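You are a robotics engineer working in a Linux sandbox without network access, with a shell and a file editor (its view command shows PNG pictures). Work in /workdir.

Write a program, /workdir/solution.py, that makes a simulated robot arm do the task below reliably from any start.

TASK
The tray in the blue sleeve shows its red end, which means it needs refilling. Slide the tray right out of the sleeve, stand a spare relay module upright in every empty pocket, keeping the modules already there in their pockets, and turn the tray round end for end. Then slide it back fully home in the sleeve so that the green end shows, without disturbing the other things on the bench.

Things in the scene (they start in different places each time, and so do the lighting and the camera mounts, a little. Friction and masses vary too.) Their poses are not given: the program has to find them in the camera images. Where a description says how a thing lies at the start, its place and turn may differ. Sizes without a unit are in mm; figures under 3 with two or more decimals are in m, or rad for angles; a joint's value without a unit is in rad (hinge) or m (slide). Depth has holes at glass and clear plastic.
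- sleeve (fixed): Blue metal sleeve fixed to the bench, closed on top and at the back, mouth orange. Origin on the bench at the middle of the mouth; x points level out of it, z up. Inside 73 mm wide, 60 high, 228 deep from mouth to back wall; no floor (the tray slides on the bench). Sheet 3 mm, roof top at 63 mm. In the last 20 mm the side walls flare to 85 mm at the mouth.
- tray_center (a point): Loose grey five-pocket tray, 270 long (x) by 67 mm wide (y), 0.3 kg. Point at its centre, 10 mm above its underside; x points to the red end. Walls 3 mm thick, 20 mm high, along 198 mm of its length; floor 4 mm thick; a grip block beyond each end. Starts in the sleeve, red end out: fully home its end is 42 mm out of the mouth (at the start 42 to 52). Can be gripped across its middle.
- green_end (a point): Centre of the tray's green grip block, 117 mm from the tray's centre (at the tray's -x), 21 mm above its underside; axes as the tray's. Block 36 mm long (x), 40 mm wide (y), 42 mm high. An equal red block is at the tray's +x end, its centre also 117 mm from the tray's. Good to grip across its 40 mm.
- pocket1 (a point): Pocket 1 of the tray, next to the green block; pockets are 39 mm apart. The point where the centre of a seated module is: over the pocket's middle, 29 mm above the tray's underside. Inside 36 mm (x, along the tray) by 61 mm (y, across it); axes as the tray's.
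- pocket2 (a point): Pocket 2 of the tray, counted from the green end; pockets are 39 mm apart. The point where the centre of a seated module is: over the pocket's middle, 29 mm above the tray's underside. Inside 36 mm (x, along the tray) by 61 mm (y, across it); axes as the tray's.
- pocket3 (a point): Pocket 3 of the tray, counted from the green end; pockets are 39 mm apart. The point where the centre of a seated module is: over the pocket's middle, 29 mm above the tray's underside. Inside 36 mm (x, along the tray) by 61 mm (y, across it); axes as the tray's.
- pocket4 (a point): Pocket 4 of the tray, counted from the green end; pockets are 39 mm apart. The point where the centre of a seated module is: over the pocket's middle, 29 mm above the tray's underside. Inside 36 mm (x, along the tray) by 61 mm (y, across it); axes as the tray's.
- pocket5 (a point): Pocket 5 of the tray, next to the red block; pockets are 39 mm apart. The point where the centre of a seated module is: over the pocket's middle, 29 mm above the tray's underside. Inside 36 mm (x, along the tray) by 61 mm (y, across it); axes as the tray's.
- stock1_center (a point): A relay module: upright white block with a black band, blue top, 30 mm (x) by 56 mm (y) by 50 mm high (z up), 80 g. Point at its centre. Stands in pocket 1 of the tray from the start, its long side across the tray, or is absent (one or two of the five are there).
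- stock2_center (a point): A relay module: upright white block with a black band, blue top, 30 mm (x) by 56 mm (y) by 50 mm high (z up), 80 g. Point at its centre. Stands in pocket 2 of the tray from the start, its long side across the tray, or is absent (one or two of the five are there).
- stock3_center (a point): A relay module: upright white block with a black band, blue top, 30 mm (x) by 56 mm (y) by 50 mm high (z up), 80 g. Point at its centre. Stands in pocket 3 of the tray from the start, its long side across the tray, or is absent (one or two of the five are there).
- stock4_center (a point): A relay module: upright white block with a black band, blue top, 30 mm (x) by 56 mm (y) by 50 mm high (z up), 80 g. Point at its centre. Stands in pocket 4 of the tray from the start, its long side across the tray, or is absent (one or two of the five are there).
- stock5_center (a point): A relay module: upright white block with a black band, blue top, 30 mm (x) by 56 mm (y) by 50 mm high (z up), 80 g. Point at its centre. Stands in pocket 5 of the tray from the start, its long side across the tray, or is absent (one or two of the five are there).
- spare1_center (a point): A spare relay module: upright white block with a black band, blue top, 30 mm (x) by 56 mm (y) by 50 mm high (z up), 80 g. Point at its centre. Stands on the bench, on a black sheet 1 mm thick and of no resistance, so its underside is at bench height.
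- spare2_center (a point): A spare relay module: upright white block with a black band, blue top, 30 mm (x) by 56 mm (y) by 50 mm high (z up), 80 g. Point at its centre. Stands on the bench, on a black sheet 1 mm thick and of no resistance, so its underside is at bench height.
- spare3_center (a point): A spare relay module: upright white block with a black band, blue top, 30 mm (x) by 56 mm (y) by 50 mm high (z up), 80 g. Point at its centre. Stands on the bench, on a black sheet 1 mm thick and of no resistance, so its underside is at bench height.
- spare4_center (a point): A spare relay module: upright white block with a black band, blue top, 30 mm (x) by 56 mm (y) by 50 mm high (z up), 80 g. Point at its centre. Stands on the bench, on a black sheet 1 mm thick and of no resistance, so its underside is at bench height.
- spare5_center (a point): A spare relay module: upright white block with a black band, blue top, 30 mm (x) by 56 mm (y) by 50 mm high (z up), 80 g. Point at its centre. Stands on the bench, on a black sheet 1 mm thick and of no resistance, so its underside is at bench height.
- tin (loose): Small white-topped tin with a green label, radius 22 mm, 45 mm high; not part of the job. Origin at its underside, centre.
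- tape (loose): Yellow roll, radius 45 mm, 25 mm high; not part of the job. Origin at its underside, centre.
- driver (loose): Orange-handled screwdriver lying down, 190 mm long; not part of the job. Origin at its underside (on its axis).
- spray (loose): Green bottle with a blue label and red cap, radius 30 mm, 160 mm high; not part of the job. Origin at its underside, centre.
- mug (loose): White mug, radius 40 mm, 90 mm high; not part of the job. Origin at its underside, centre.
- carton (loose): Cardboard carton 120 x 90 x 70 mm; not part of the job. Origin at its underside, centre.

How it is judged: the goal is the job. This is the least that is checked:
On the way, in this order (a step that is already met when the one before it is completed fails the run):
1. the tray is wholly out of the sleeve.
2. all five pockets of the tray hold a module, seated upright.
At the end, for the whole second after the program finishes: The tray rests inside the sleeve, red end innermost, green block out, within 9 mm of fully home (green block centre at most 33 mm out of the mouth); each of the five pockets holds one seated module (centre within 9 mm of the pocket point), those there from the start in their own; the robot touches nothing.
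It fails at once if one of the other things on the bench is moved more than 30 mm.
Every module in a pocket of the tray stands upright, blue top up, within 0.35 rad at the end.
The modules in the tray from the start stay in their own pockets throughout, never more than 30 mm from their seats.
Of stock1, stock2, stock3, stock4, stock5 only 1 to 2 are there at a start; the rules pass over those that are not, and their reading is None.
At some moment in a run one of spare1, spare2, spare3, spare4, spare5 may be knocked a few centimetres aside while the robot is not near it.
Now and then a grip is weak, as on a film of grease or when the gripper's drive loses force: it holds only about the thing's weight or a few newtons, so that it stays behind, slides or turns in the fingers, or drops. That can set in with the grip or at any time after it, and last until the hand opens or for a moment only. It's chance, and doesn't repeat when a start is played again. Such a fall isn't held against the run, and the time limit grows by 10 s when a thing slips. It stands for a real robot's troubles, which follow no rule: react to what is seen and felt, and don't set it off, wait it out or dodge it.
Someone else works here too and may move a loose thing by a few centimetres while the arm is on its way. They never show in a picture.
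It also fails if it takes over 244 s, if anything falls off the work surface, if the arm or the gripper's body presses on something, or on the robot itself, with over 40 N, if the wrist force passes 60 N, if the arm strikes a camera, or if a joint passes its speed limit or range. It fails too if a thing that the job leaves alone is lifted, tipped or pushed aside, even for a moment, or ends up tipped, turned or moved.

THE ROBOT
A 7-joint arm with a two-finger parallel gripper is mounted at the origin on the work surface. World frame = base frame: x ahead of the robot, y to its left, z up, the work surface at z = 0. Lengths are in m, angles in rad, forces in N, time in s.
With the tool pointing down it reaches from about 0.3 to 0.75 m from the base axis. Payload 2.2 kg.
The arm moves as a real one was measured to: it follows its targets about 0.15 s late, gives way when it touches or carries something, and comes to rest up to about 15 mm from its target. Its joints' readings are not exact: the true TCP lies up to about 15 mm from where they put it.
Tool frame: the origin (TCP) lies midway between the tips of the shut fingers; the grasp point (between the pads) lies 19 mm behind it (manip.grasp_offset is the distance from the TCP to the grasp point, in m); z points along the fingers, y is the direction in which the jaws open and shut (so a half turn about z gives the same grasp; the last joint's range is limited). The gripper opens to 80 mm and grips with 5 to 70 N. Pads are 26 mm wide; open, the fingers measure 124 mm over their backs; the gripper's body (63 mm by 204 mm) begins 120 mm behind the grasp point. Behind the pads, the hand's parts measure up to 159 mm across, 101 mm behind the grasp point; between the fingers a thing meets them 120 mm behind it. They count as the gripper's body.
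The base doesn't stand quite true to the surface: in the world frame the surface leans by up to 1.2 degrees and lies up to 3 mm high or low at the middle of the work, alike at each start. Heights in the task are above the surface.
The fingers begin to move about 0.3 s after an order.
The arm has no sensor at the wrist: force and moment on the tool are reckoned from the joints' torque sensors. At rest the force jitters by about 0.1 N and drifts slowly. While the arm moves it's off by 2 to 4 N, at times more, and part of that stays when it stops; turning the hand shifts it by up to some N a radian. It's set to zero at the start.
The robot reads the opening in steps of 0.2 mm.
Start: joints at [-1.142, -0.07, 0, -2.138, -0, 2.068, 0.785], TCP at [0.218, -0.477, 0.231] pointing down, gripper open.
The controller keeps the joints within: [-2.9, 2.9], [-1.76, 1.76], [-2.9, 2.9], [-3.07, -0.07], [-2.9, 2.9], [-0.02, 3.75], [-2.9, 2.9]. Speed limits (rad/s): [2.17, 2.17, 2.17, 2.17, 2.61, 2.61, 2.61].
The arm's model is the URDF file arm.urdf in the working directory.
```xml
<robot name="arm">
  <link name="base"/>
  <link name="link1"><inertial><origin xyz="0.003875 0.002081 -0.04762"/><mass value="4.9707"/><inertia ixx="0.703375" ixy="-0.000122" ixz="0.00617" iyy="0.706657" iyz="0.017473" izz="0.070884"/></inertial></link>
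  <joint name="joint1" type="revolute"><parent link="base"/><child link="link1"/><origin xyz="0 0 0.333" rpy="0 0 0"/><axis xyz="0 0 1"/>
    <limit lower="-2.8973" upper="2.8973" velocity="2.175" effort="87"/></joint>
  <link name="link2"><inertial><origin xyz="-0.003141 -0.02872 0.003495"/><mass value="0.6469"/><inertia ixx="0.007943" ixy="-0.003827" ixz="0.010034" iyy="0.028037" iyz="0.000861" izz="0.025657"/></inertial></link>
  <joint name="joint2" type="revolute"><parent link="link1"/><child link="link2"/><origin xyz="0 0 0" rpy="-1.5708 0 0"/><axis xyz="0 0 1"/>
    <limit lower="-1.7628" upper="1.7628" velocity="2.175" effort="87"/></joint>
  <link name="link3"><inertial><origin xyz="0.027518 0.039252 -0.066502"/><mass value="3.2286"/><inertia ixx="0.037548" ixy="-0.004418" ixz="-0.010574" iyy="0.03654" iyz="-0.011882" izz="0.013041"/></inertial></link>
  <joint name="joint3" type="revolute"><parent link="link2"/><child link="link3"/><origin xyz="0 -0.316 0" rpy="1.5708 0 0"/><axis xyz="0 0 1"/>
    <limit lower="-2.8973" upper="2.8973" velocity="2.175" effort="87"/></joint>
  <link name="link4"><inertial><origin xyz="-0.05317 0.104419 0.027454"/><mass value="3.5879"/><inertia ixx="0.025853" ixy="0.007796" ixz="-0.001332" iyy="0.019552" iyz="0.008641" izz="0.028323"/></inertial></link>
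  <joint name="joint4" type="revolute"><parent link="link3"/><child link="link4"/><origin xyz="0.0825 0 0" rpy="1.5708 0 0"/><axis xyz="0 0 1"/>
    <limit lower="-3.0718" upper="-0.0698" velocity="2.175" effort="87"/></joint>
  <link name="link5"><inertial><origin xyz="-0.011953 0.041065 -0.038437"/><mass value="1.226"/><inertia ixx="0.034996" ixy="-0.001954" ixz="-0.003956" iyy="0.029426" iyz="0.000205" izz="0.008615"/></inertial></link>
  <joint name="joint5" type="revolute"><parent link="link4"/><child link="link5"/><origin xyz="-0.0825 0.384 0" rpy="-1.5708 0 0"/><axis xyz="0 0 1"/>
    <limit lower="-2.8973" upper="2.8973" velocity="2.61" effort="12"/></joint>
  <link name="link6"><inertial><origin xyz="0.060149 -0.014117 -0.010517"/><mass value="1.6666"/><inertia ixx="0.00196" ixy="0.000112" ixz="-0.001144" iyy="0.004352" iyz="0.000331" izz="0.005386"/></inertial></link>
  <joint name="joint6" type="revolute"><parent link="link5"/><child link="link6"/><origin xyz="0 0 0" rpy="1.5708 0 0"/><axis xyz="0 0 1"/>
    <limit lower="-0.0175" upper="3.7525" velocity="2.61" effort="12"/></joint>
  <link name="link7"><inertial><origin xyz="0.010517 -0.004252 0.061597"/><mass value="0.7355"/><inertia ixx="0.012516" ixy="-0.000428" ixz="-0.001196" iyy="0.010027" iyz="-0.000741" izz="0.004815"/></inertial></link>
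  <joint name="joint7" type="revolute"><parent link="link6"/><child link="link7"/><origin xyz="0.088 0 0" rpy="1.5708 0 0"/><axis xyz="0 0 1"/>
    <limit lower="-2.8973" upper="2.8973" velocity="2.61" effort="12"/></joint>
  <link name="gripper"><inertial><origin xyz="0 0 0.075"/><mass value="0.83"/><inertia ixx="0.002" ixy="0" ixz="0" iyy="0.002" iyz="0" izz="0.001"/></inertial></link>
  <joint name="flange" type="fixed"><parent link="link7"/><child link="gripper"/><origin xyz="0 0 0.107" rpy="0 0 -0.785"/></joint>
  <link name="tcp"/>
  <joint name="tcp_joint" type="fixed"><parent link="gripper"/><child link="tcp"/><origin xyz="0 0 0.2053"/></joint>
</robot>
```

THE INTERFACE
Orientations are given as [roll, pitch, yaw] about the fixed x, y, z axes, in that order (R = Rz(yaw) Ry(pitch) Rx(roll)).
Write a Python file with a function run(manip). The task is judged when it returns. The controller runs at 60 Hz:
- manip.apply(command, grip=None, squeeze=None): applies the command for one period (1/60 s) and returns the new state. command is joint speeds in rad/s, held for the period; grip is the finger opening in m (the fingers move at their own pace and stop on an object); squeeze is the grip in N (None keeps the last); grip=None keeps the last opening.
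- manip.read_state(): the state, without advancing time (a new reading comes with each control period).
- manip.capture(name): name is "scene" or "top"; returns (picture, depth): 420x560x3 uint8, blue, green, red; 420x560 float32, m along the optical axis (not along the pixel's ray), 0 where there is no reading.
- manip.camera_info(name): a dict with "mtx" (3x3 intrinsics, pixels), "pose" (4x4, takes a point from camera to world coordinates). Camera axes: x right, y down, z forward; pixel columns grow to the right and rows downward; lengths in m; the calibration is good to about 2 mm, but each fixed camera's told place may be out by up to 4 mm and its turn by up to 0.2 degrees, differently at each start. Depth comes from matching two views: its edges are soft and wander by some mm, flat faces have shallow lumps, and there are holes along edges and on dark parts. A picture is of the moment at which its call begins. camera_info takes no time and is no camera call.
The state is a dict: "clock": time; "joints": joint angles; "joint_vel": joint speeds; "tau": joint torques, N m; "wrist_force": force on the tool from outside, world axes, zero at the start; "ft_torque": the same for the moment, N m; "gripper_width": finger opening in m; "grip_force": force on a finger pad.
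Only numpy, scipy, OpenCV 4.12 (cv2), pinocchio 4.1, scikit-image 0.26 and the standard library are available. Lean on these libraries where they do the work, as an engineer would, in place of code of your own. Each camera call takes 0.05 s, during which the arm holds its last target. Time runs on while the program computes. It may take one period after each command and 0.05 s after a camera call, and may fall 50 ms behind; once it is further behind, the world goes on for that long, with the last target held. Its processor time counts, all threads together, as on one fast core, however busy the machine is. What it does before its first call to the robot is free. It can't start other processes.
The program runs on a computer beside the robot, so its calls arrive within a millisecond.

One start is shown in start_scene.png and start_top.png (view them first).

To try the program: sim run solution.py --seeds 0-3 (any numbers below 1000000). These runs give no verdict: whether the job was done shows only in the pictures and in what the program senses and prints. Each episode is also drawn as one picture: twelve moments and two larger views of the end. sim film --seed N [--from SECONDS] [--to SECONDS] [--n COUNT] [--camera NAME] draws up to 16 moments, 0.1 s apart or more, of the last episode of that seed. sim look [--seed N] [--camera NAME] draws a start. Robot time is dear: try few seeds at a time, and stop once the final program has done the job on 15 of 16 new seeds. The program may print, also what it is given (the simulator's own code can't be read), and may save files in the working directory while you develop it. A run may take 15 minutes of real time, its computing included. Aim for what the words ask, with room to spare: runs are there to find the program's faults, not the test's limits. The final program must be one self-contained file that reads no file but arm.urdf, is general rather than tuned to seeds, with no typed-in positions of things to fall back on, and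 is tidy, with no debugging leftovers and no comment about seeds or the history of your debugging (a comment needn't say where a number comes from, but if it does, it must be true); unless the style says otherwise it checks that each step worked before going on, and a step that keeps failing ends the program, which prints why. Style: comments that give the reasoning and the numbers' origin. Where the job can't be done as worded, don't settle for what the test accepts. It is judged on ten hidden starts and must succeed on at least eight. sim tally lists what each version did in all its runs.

View /workdir/start_scene.png

View /workdir/start_top.png

```bash
cd /workdir; ls -la; sim --help; sim run --help; sim film --help; sim look --help; nproc; python3 -V
```

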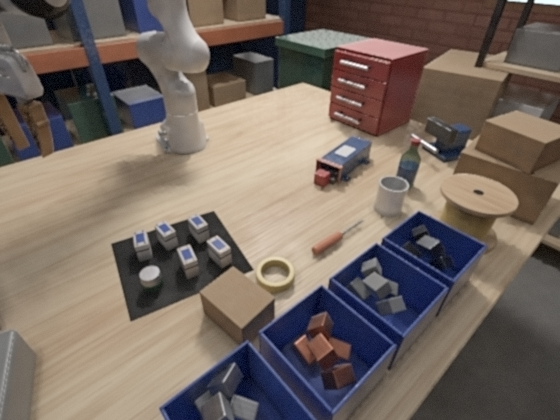

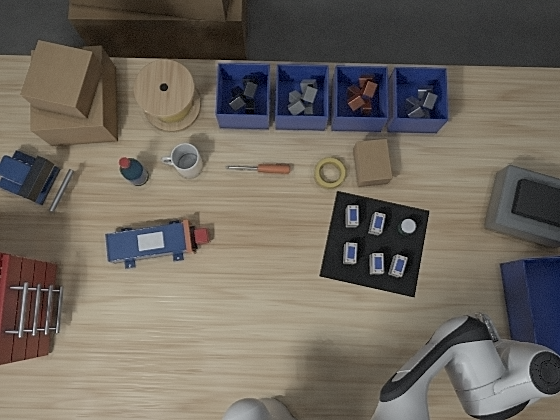

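```text
total 696
drwxr-xr-x  3 agent agent   4096 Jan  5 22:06 .
drwxr-xr-x 23 root  root    4096 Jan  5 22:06 ..
-rw-r--r--  1 agent agent   3568 Jan  1  1970 arm.urdf
drwxr-xr-x  2 agent agent   4096 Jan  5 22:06 pics
-rw-r--r--  1 agent agent 340365 Jan  1  1970 start_scene.png
-rw-r--r--  1 agent agent 351190 Jan  1  1970 start_top.png
usage: sim [-h] {run,look,film,tally} ...

positional arguments:
  {run,look,film,tally}

options:
  -h, --help            show this help message and exit
usage: sim run [-h] [--seeds SEEDS] [--film] program

positional arguments:
  program

options:
  -h, --help     show this help message and exit
  --seeds SEEDS
  --film
usage: sim film [-h] [--seed SEED] [--from START] [--to STOP] [--n N]
                [--camera CAMERA]

options:
  -h, --help       show this help message and exit
  --seed SEED
  --from START
  --to STOP
  --n N
  --camera CAMERA
usage: sim look [-h] [--seed SEED] [--camera CAMERA]

options:
  -h, --help       show this help message and exit
  --seed SEED
  --camera CAMERA
4
Python 3.13.15
```

```bash
cd /workdir; mkdir -p data; cat > grab.py <<'E'
import numpy as np, time, os
def run(manip):
    d={}
    for n in ('top','scene'):
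        ims=[manip.capture(n) for _ in range(4)]
        d[n+'_rgb']=np.array([i[0] for i in ims]); d[n+'_d']=np.array([i[1] for i in ims])
        ci=manip.camera_info(n); d[n+'_K']=ci['mtx']; d[n+'_T']=ci['pose']
    print(manip.read_state(), manip.grasp_offset, [a for a in dir(manip) if a[0]!='_'])
    print(d['top_K'],d['top_T'],d['scene_K'],d['scene_T'])
    name='data/s_%.5f.npz'%d['top_T'][0][3]
    print(name)
    np.savez(name,**d)
E
time sim run grab.py --seeds 0-7; ls data pics
```

```text
seed 0: ran (1.7 s)
  peaks (forces smoothed over 0.04 s; joint_speed as a share of its limit): {'wrist_N': 0.05, 'joint_speed': 0.0}
  printed:
    {'clock': 0.4, 'joints': array([-1.14199943e+00, -7.10669068e-02,  1.44042153e-05, -2.14077418e+00,
            1.18067246e-06,  2.06788903e+00,  7.84996817e-01]), 'joint_vel': array([ 0.00030555,  0.00030714,  0.0010099 , -0.00086508, -0.00012351,
           -0.00109037, -0.00302106]), 'tau': array([ 1.60151801e-01, -2.83292280e+01,  9.43395886e-02,  2.28220447e+01,
            6.00181146e-01,  2.40558795e+00,  2.19490740e-02]), 'wrist_force': array([-0.08491278, -0.41867307,  0.06791274]), 'ft_torque': array([-0.07560972,  0.01663499, -0.02279313]), 'grip_force': 0.0, 'gripper_width': 0.08048300000000001} 0.0189 ['Unreachable', 'apply', 'camera_info', 'capture', 'grasp_offset', 'read_state']
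    [[517.09897238   0.         277.71800193]
     [  0.         517.09897238 215.64116199]
     [  0.           0.           1.        ]] [[ 0.01234882 -0.98579913  0.16747414  0.30677084]
     [-0.99988096 -0.01372341 -0.0070529  -0.00822701]
     [ 0.00925106 -0.16736711 -0.98585124  1.4892563 ]
     [ 0.          0.          0.          1.        ]] [[329.08206194   0.         276.24345035]
     [  0.         329.08206194 206.21278761]
     [  0.           0.           1.        ]] [[ 0.66441345  0.45732028 -0.5911116   1.07965094]
     [ 0.74736362 -0.40492642  0.52676581 -0.49880767]
     [ 0.00154398 -0.79176559 -0.6108231   0.595897  ]
     [ 0.          0.          0.          1.        ]]
    data/s_0.30677.npz
seed 1: ran (1.7 s)
  peaks (forces smoothed over 0.04 s; joint_speed as a share of its limit): {'wrist_N': 0.05, 'joint_speed': 0.0}
  printed:
    {'clock': 0.4, 'joints': array([-1.14200071e+00, -7.10657476e-02,  1.27276459e-05, -2.14077568e+00,
           -9.41973343e-07,  2.06788739e+00,  7.85002158e-01]), 'joint_vel': array([ 3.25115979e-04, -1.28030850e-03,  4.42478341e-05,  4.06353869e-05,
            2.45278097e-03,  7.00461963e-04, -8.88733043e-04]), 'tau': array([ 1.50339220e-02, -2.83953863e+01, -4.34395844e-02,  2.30571838e+01,
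            5.57539620e-01,  2.53436142e+00,  3.26094075e-02]), 'wrist_force': array([-0.05560743,  0.14211155, -0.06480942]), 'ft_torque': array([ 0.01272093,  0.00442723, -0.0026231 ]), 'grip_force': 0.0, 'gripper_width': 0.08048300000000001} 0.0189 ['Unreachable', 'apply', 'camera_info', 'capture', 'grasp_offset', 'read_state']
    [[517.09897238   0.         277.71800193]
     [  0.         517.09897238 215.64116199]
     [  0.           0.           1.        ]] [[ 0.01396942 -0.98503984  0.17175961  0.30867298]
     [-0.99945205 -0.01891066 -0.02716583  0.01155979]
     [ 0.03000752 -0.171286   -0.98476426  1.47257926]
     [ 0.          0.          0.          1.        ]] [[329.08206194   0.         276.24345035]
     [  0.         329.08206194 206.21278761]
     [  0.           0.           1.        ]] [[ 0.68658749  0.45709035 -0.56539015  1.06292725]
     [ 0.72681334 -0.45123679  0.51781051 -0.47862571]
     [-0.01843865 -0.76645533 -0.6420329   0.59801786]
     [ 0.          0.          0.          1.        ]]
    data/s_0.30867.npz
seed 2: ran (1.7 s)
  peaks (forces smoothed over 0.04 s; joint_speed as a share of its limit): {'wrist_N': 0.05, 'joint_speed': 0.0}
  printed:
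    {'clock': 0.4, 'joints': array([-1.14199868e+00, -7.10632324e-02,  1.32461538e-05, -2.14077625e+00,
           -1.60748753e-06,  2.06788898e+00,  7.84996432e-01]), 'joint_vel': array([ 0.00048043,  0.00267676,  0.00066863,  0.00068299, -0.0013693 ,
           -0.00076085,  0.00057426]), 'tau': array([-2.31679114e-02, -2.84888559e+01, -8.67781833e-02,  2.30084273e+01,
            5.50580025e-01,  2.49592381e+00,  6.59549341e-02]), 'wrist_force': array([ 0.13596849, -0.25691598, -0.12120217]), 'ft_torque': array([ 0.00748646, -0.01014847,  0.02102834]), 'grip_force': 0.0, 'gripper_width': 0.08048300000000001} 0.0189 ['Unreachable', 'apply', 'camera_info', 'capture', 'grasp_offset', 'read_state']
    [[517.09897238   0.         277.71800193]
     [  0.         517.09897238 215.64116199]
     [  0.           0.           1.        ]] [[ 2.71690834e-03 -9.86044929e-01  1.66457253e-01  3.04742313e-01]
     [-9.99872635e-01 -6.08169256e-05  1.59596175e-02 -1.61495760e-02]
     [-1.57267764e-02 -1.66479413e-01 -9.85919507e-01  1.47179852e+00]
     [ 0.00000000e+00  0.00000000e+00  0.00000000e+00  1.00000000e+00]] [[329.08206194   0.         276.24345035]
     [  0.         329.08206194 206.21278761]
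     [  0.           0.           1.        ]] [[ 0.68325368  0.45102449 -0.57423106  1.05282809]
     [ 0.73012023 -0.41185064  0.54525543 -0.47421057]
     [ 0.00942612 -0.7918055  -0.61070058  0.5920954 ]
     [ 0.          0.          0.          1.        ]]
    data/s_0.30474.npz
seed 3: ran (1.7 s)
  peaks (forces smoothed over 0.04 s; joint_speed as a share of its limit): {'wrist_N': 0.05, 'joint_speed': 0.0}
  printed:
    {'clock': 0.4, 'joints': array([-1.14199858e+00, -7.10680912e-02,  1.52303592e-05, -2.14077696e+00,
           -6.82371139e-07,  2.06788998e+00,  7.84998888e-01]), 'joint_vel': array([-1.62683949e-03,  8.16408518e-04, -3.75791778e-04,  2.45024686e-03,
            5.59346653e-05,  3.18119705e-03,  3.88299145e-04]), 'tau': array([ 7.86261561e-02, -2.82847663e+01,  1.78389956e-02,  2.29459301e+01,
            5.68954994e-01,  2.50502459e+00,  3.40173122e-02]), 'wrist_force': array([-0.19167339,  0.00476973,  0.15517004]), 'ft_torque': array([-0.00443269,  0.00585854, -0.00970894]), 'grip_force': 0.0, 'gripper_width': 0.08048300000000001} 0.0189 ['Unreachable', 'apply', 'camera_info', 'capture', 'grasp_offset', 'read_state']
    [[517.09897238   0.         277.71800193]
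     [  0.         517.09897238 215.64116199]
     [  0.           0.           1.        ]] [[ 0.01474934 -0.99068771  0.13535256  0.33374128]
     [-0.99987903 -0.01528189 -0.00289632 -0.01951917]
     [ 0.00493779 -0.13529347 -0.99079327  1.5052796 ]
     [ 0.          0.          0.          1.        ]] [[329.08206194   0.         276.24345035]
     [  0.         329.08206194 206.21278761]
     [  0.           0.           1.        ]] [[ 0.66554318  0.45190142 -0.59400116  1.06918218]
     [ 0.74633523 -0.40935486  0.52479741 -0.47486772]
     [-0.00600057 -0.79259933 -0.60971329  0.59270523]
     [ 0.          0.          0.          1.        ]]
    data/s_0.33374.npz
seed 4: ran (1.7 s)
  peaks (forces smoothed over 0.04 s; joint_speed as a share of its limit): {'wrist_N': 0.05, 'joint_speed': 0.0}
  printed:
    {'clock': 0.4, 'joints': array([-1.14200220e+00, -7.10671302e-02,  1.41515346e-05, -2.14077431e+00,
            9.00533865e-07,  2.06788924e+00,  7.85001487e-01]), 'joint_vel': array([-1.27322960e-03, -5.37259328e-05,  5.79758783e-04,  1.72710410e-03,
            2.00911087e-05, -6.48497574e-04, -1.99793779e-04]), 'tau': array([ -0.04259289, -28.35154677,  -0.11351889,  22.91455999,
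             0.544456  ,   2.45400756,   0.04339521]), 'wrist_force': array([ 0.1416499 , -0.15422193,  0.05121951]), 'ft_torque': array([-0.01711005, -0.02552749,  0.00275659]), 'grip_force': 0.0, 'gripper_width': 0.08048300000000001} 0.0189 ['Unreachable', 'apply', 'camera_info', 'capture', 'grasp_offset', 'read_state']
    [[517.09897238   0.         277.71800193]
     [  0.         517.09897238 215.64116199]
     [  0.           0.           1.        ]] [[-0.0257293  -0.98553235  0.1675231   0.32484929]
     [-0.99966246  0.02476148 -0.00786383 -0.01712475]
     [ 0.00360194 -0.16766888 -0.98583679  1.49753876]
     [ 0.          0.          0.          1.        ]] [[329.08206194   0.         276.24345035]
     [  0.         329.08206194 206.21278761]
     [  0.           0.           1.        ]] [[ 0.62864128  0.45433729 -0.63117966  1.09292608]
     [ 0.77762609 -0.3563899   0.5179613  -0.4836714 ]
     [ 0.01038308 -0.81643362 -0.57734594  0.58545045]
     [ 0.          0.          0.          1.        ]]
    data/s_0.32485.npz
seed 5: ran (1.7 s)
  peaks (forces smoothed over 0.04 s; joint_speed as a share of its limit): {'wrist_N': 0.05, 'joint_speed': 0.0}
  printed:
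    {'clock': 0.4, 'joints': array([-1.14199837e+00, -7.10647175e-02,  1.48731371e-05, -2.14077610e+00,
            3.88622333e-07,  2.06788716e+00,  7.84998129e-01]), 'joint_vel': array([ 0.00203435,  0.00031202,  0.00109551,  0.00253542,  0.00153046,
           -0.00334533, -0.00060792]), 'tau': array([ 7.51037727e-02, -2.83380043e+01,  4.74640434e-03,  2.28843405e+01,
            5.79992463e-01,  2.41966469e+00,  1.47291111e-02]), 'wrist_force': array([ 0.00438666, -0.22943316, -0.0039369 ]), 'ft_torque': array([-6.26289256e-02,  4.24690443e-05, -2.34843388e-02]), 'grip_force': 0.0, 'gripper_width': 0.08048300000000001} 0.0189 ['Unreachable', 'apply', 'camera_info', 'capture', 'grasp_offset', 'read_state']
    [[517.09897238   0.         277.71800193]
     [  0.         517.09897238 215.64116199]
     [  0.           0.           1.        ]] [[-0.00557113 -0.98707257  0.16017709  0.31134151]
     [-0.99990628  0.00349556 -0.01323681 -0.00847737]
     [ 0.01250578 -0.16023582 -0.98699954  1.50450983]
     [ 0.          0.          0.          1.        ]] [[329.08206194   0.         276.24345035]
     [  0.         329.08206194 206.21278761]
     [  0.           0.           1.        ]] [[ 0.65870057  0.45103909 -0.60222695  1.09088082]
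     [ 0.75238885 -0.40013288  0.52326351 -0.47890533]
     [-0.00495851 -0.79778281 -0.60292454  0.59319306]
     [ 0.          0.          0.          1.        ]]
    data/s_0.31134.npz
seed 6: ran (1.7 s)
  peaks (forces smoothed over 0.04 s; joint_speed as a share of its limit): {'wrist_N': 0.05, 'joint_speed': 0.0}
  printed:
    {'clock': 0.4, 'joints': array([-1.14200031e+00, -7.10647463e-02,  1.36533314e-05, -2.14077377e+00,
            1.46625287e-06,  2.06788860e+00,  7.84999167e-01]), 'joint_vel': array([-0.00087991,  0.00037077, -0.00032315, -0.0012769 , -0.00114997,
           -0.00138243, -0.00111575]), 'tau': array([-5.35394090e-02, -2.83848065e+01, -1.14374283e-01,  2.30273311e+01,
            5.13345125e-01,  2.53101046e+00,  1.11343128e-02]), 'wrist_force': array([0.1397818 , 0.16220007, 0.00683731]), 'ft_torque': array([ 0.02906491, -0.01038584, -0.03420891]), 'grip_force': 0.0, 'gripper_width': 0.08048300000000001} 0.0189 ['Unreachable', 'apply', 'camera_info', 'capture', 'grasp_offset', 'read_state']
    [[517.09897238   0.         277.71800193]
     [  0.         517.09897238 215.64116199]
     [  0.           0.           1.        ]] [[ 0.01744251 -0.98301173  0.18271208  0.30418071]
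     [-0.99965864 -0.02070064 -0.01593988 -0.00435805]
     [ 0.01945135 -0.18237168 -0.98303724  1.4697332 ]
     [ 0.          0.          0.          1.        ]] [[329.08206194   0.         276.24345035]
     [  0.         329.08206194 206.21278761]
     [  0.           0.           1.        ]] [[ 0.63677757  0.48039667 -0.60310311  1.0812143 ]
     [ 0.77099287 -0.38739687  0.50546381 -0.47249014]
     [ 0.00918288 -0.78685621 -0.61706805  0.60093694]
     [ 0.          0.          0.          1.        ]]
    data/s_0.30418.npz
seed 7: ran (1.7 s)
  peaks (forces smoothed over 0.04 s; joint_speed as a share of its limit): {'wrist_N': 0.05, 'joint_speed': 0.0}
  printed:
    {'clock': 0.4, 'joints': array([-1.14200219e+00, -7.10656795e-02,  1.36932559e-05, -2.14077388e+00,
            3.20300950e-06,  2.06788919e+00,  7.84998849e-01]), 'joint_vel': array([ 1.18600569e-03, -2.29437745e-03,  1.15783884e-04,  7.22846419e-04,
           -5.61553656e-05, -8.18711334e-04, -7.48268885e-04]), 'tau': array([ -0.04916921, -28.35278066,  -0.1119069 ,  23.03516042,
             0.54583552,   2.54172848,   0.0539223 ]), 'wrist_force': array([-0.01168494,  0.19657269,  0.01000024]), 'ft_torque': array([0.02067276, 0.00091554, 0.01003836]), 'grip_force': 0.0, 'gripper_width': 0.08048300000000001} 0.0189 ['Unreachable', 'apply', 'camera_info', 'capture', 'grasp_offset', 'read_state']
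    [[517.09897238   0.         277.71800193]
     [  0.         517.09897238 215.64116199]
     [  0.           0.           1.        ]] [[ 2.86009563e-02 -9.83136910e-01  1.80620604e-01  2.94004939e-01]
     [-9.99590908e-01 -2.81213901e-02  5.21579109e-03 -8.11437179e-03]
     [-4.85342764e-05 -1.80695890e-01 -9.83539015e-01  1.48063415e+00]
     [ 0.00000000e+00  0.00000000e+00  0.00000000e+00  1.00000000e+00]] [[329.08206194   0.         276.24345035]
     [  0.         329.08206194 206.21278761]
     [  0.           0.           1.        ]] [[ 0.70147925  0.42183612 -0.57443986  1.05544555]
     [ 0.7122038  -0.44468122  0.54316145 -0.49419915]
     [-0.0263175  -0.79013474 -0.61236793  0.5722143 ]
     [ 0.          0.          0.          1.        ]]
    data/s_0.29400.npz
8 run
data:
s_0.29400.npz
s_0.30418.npz
s_0.30474.npz
s_0.30677.npz
s_0.30867.npz
s_0.31134.npz
s_0.32485.npz
s_0.33374.npz

pics:

real	0m9.159s
user	0m0.013s
sys	0m0.013s
```

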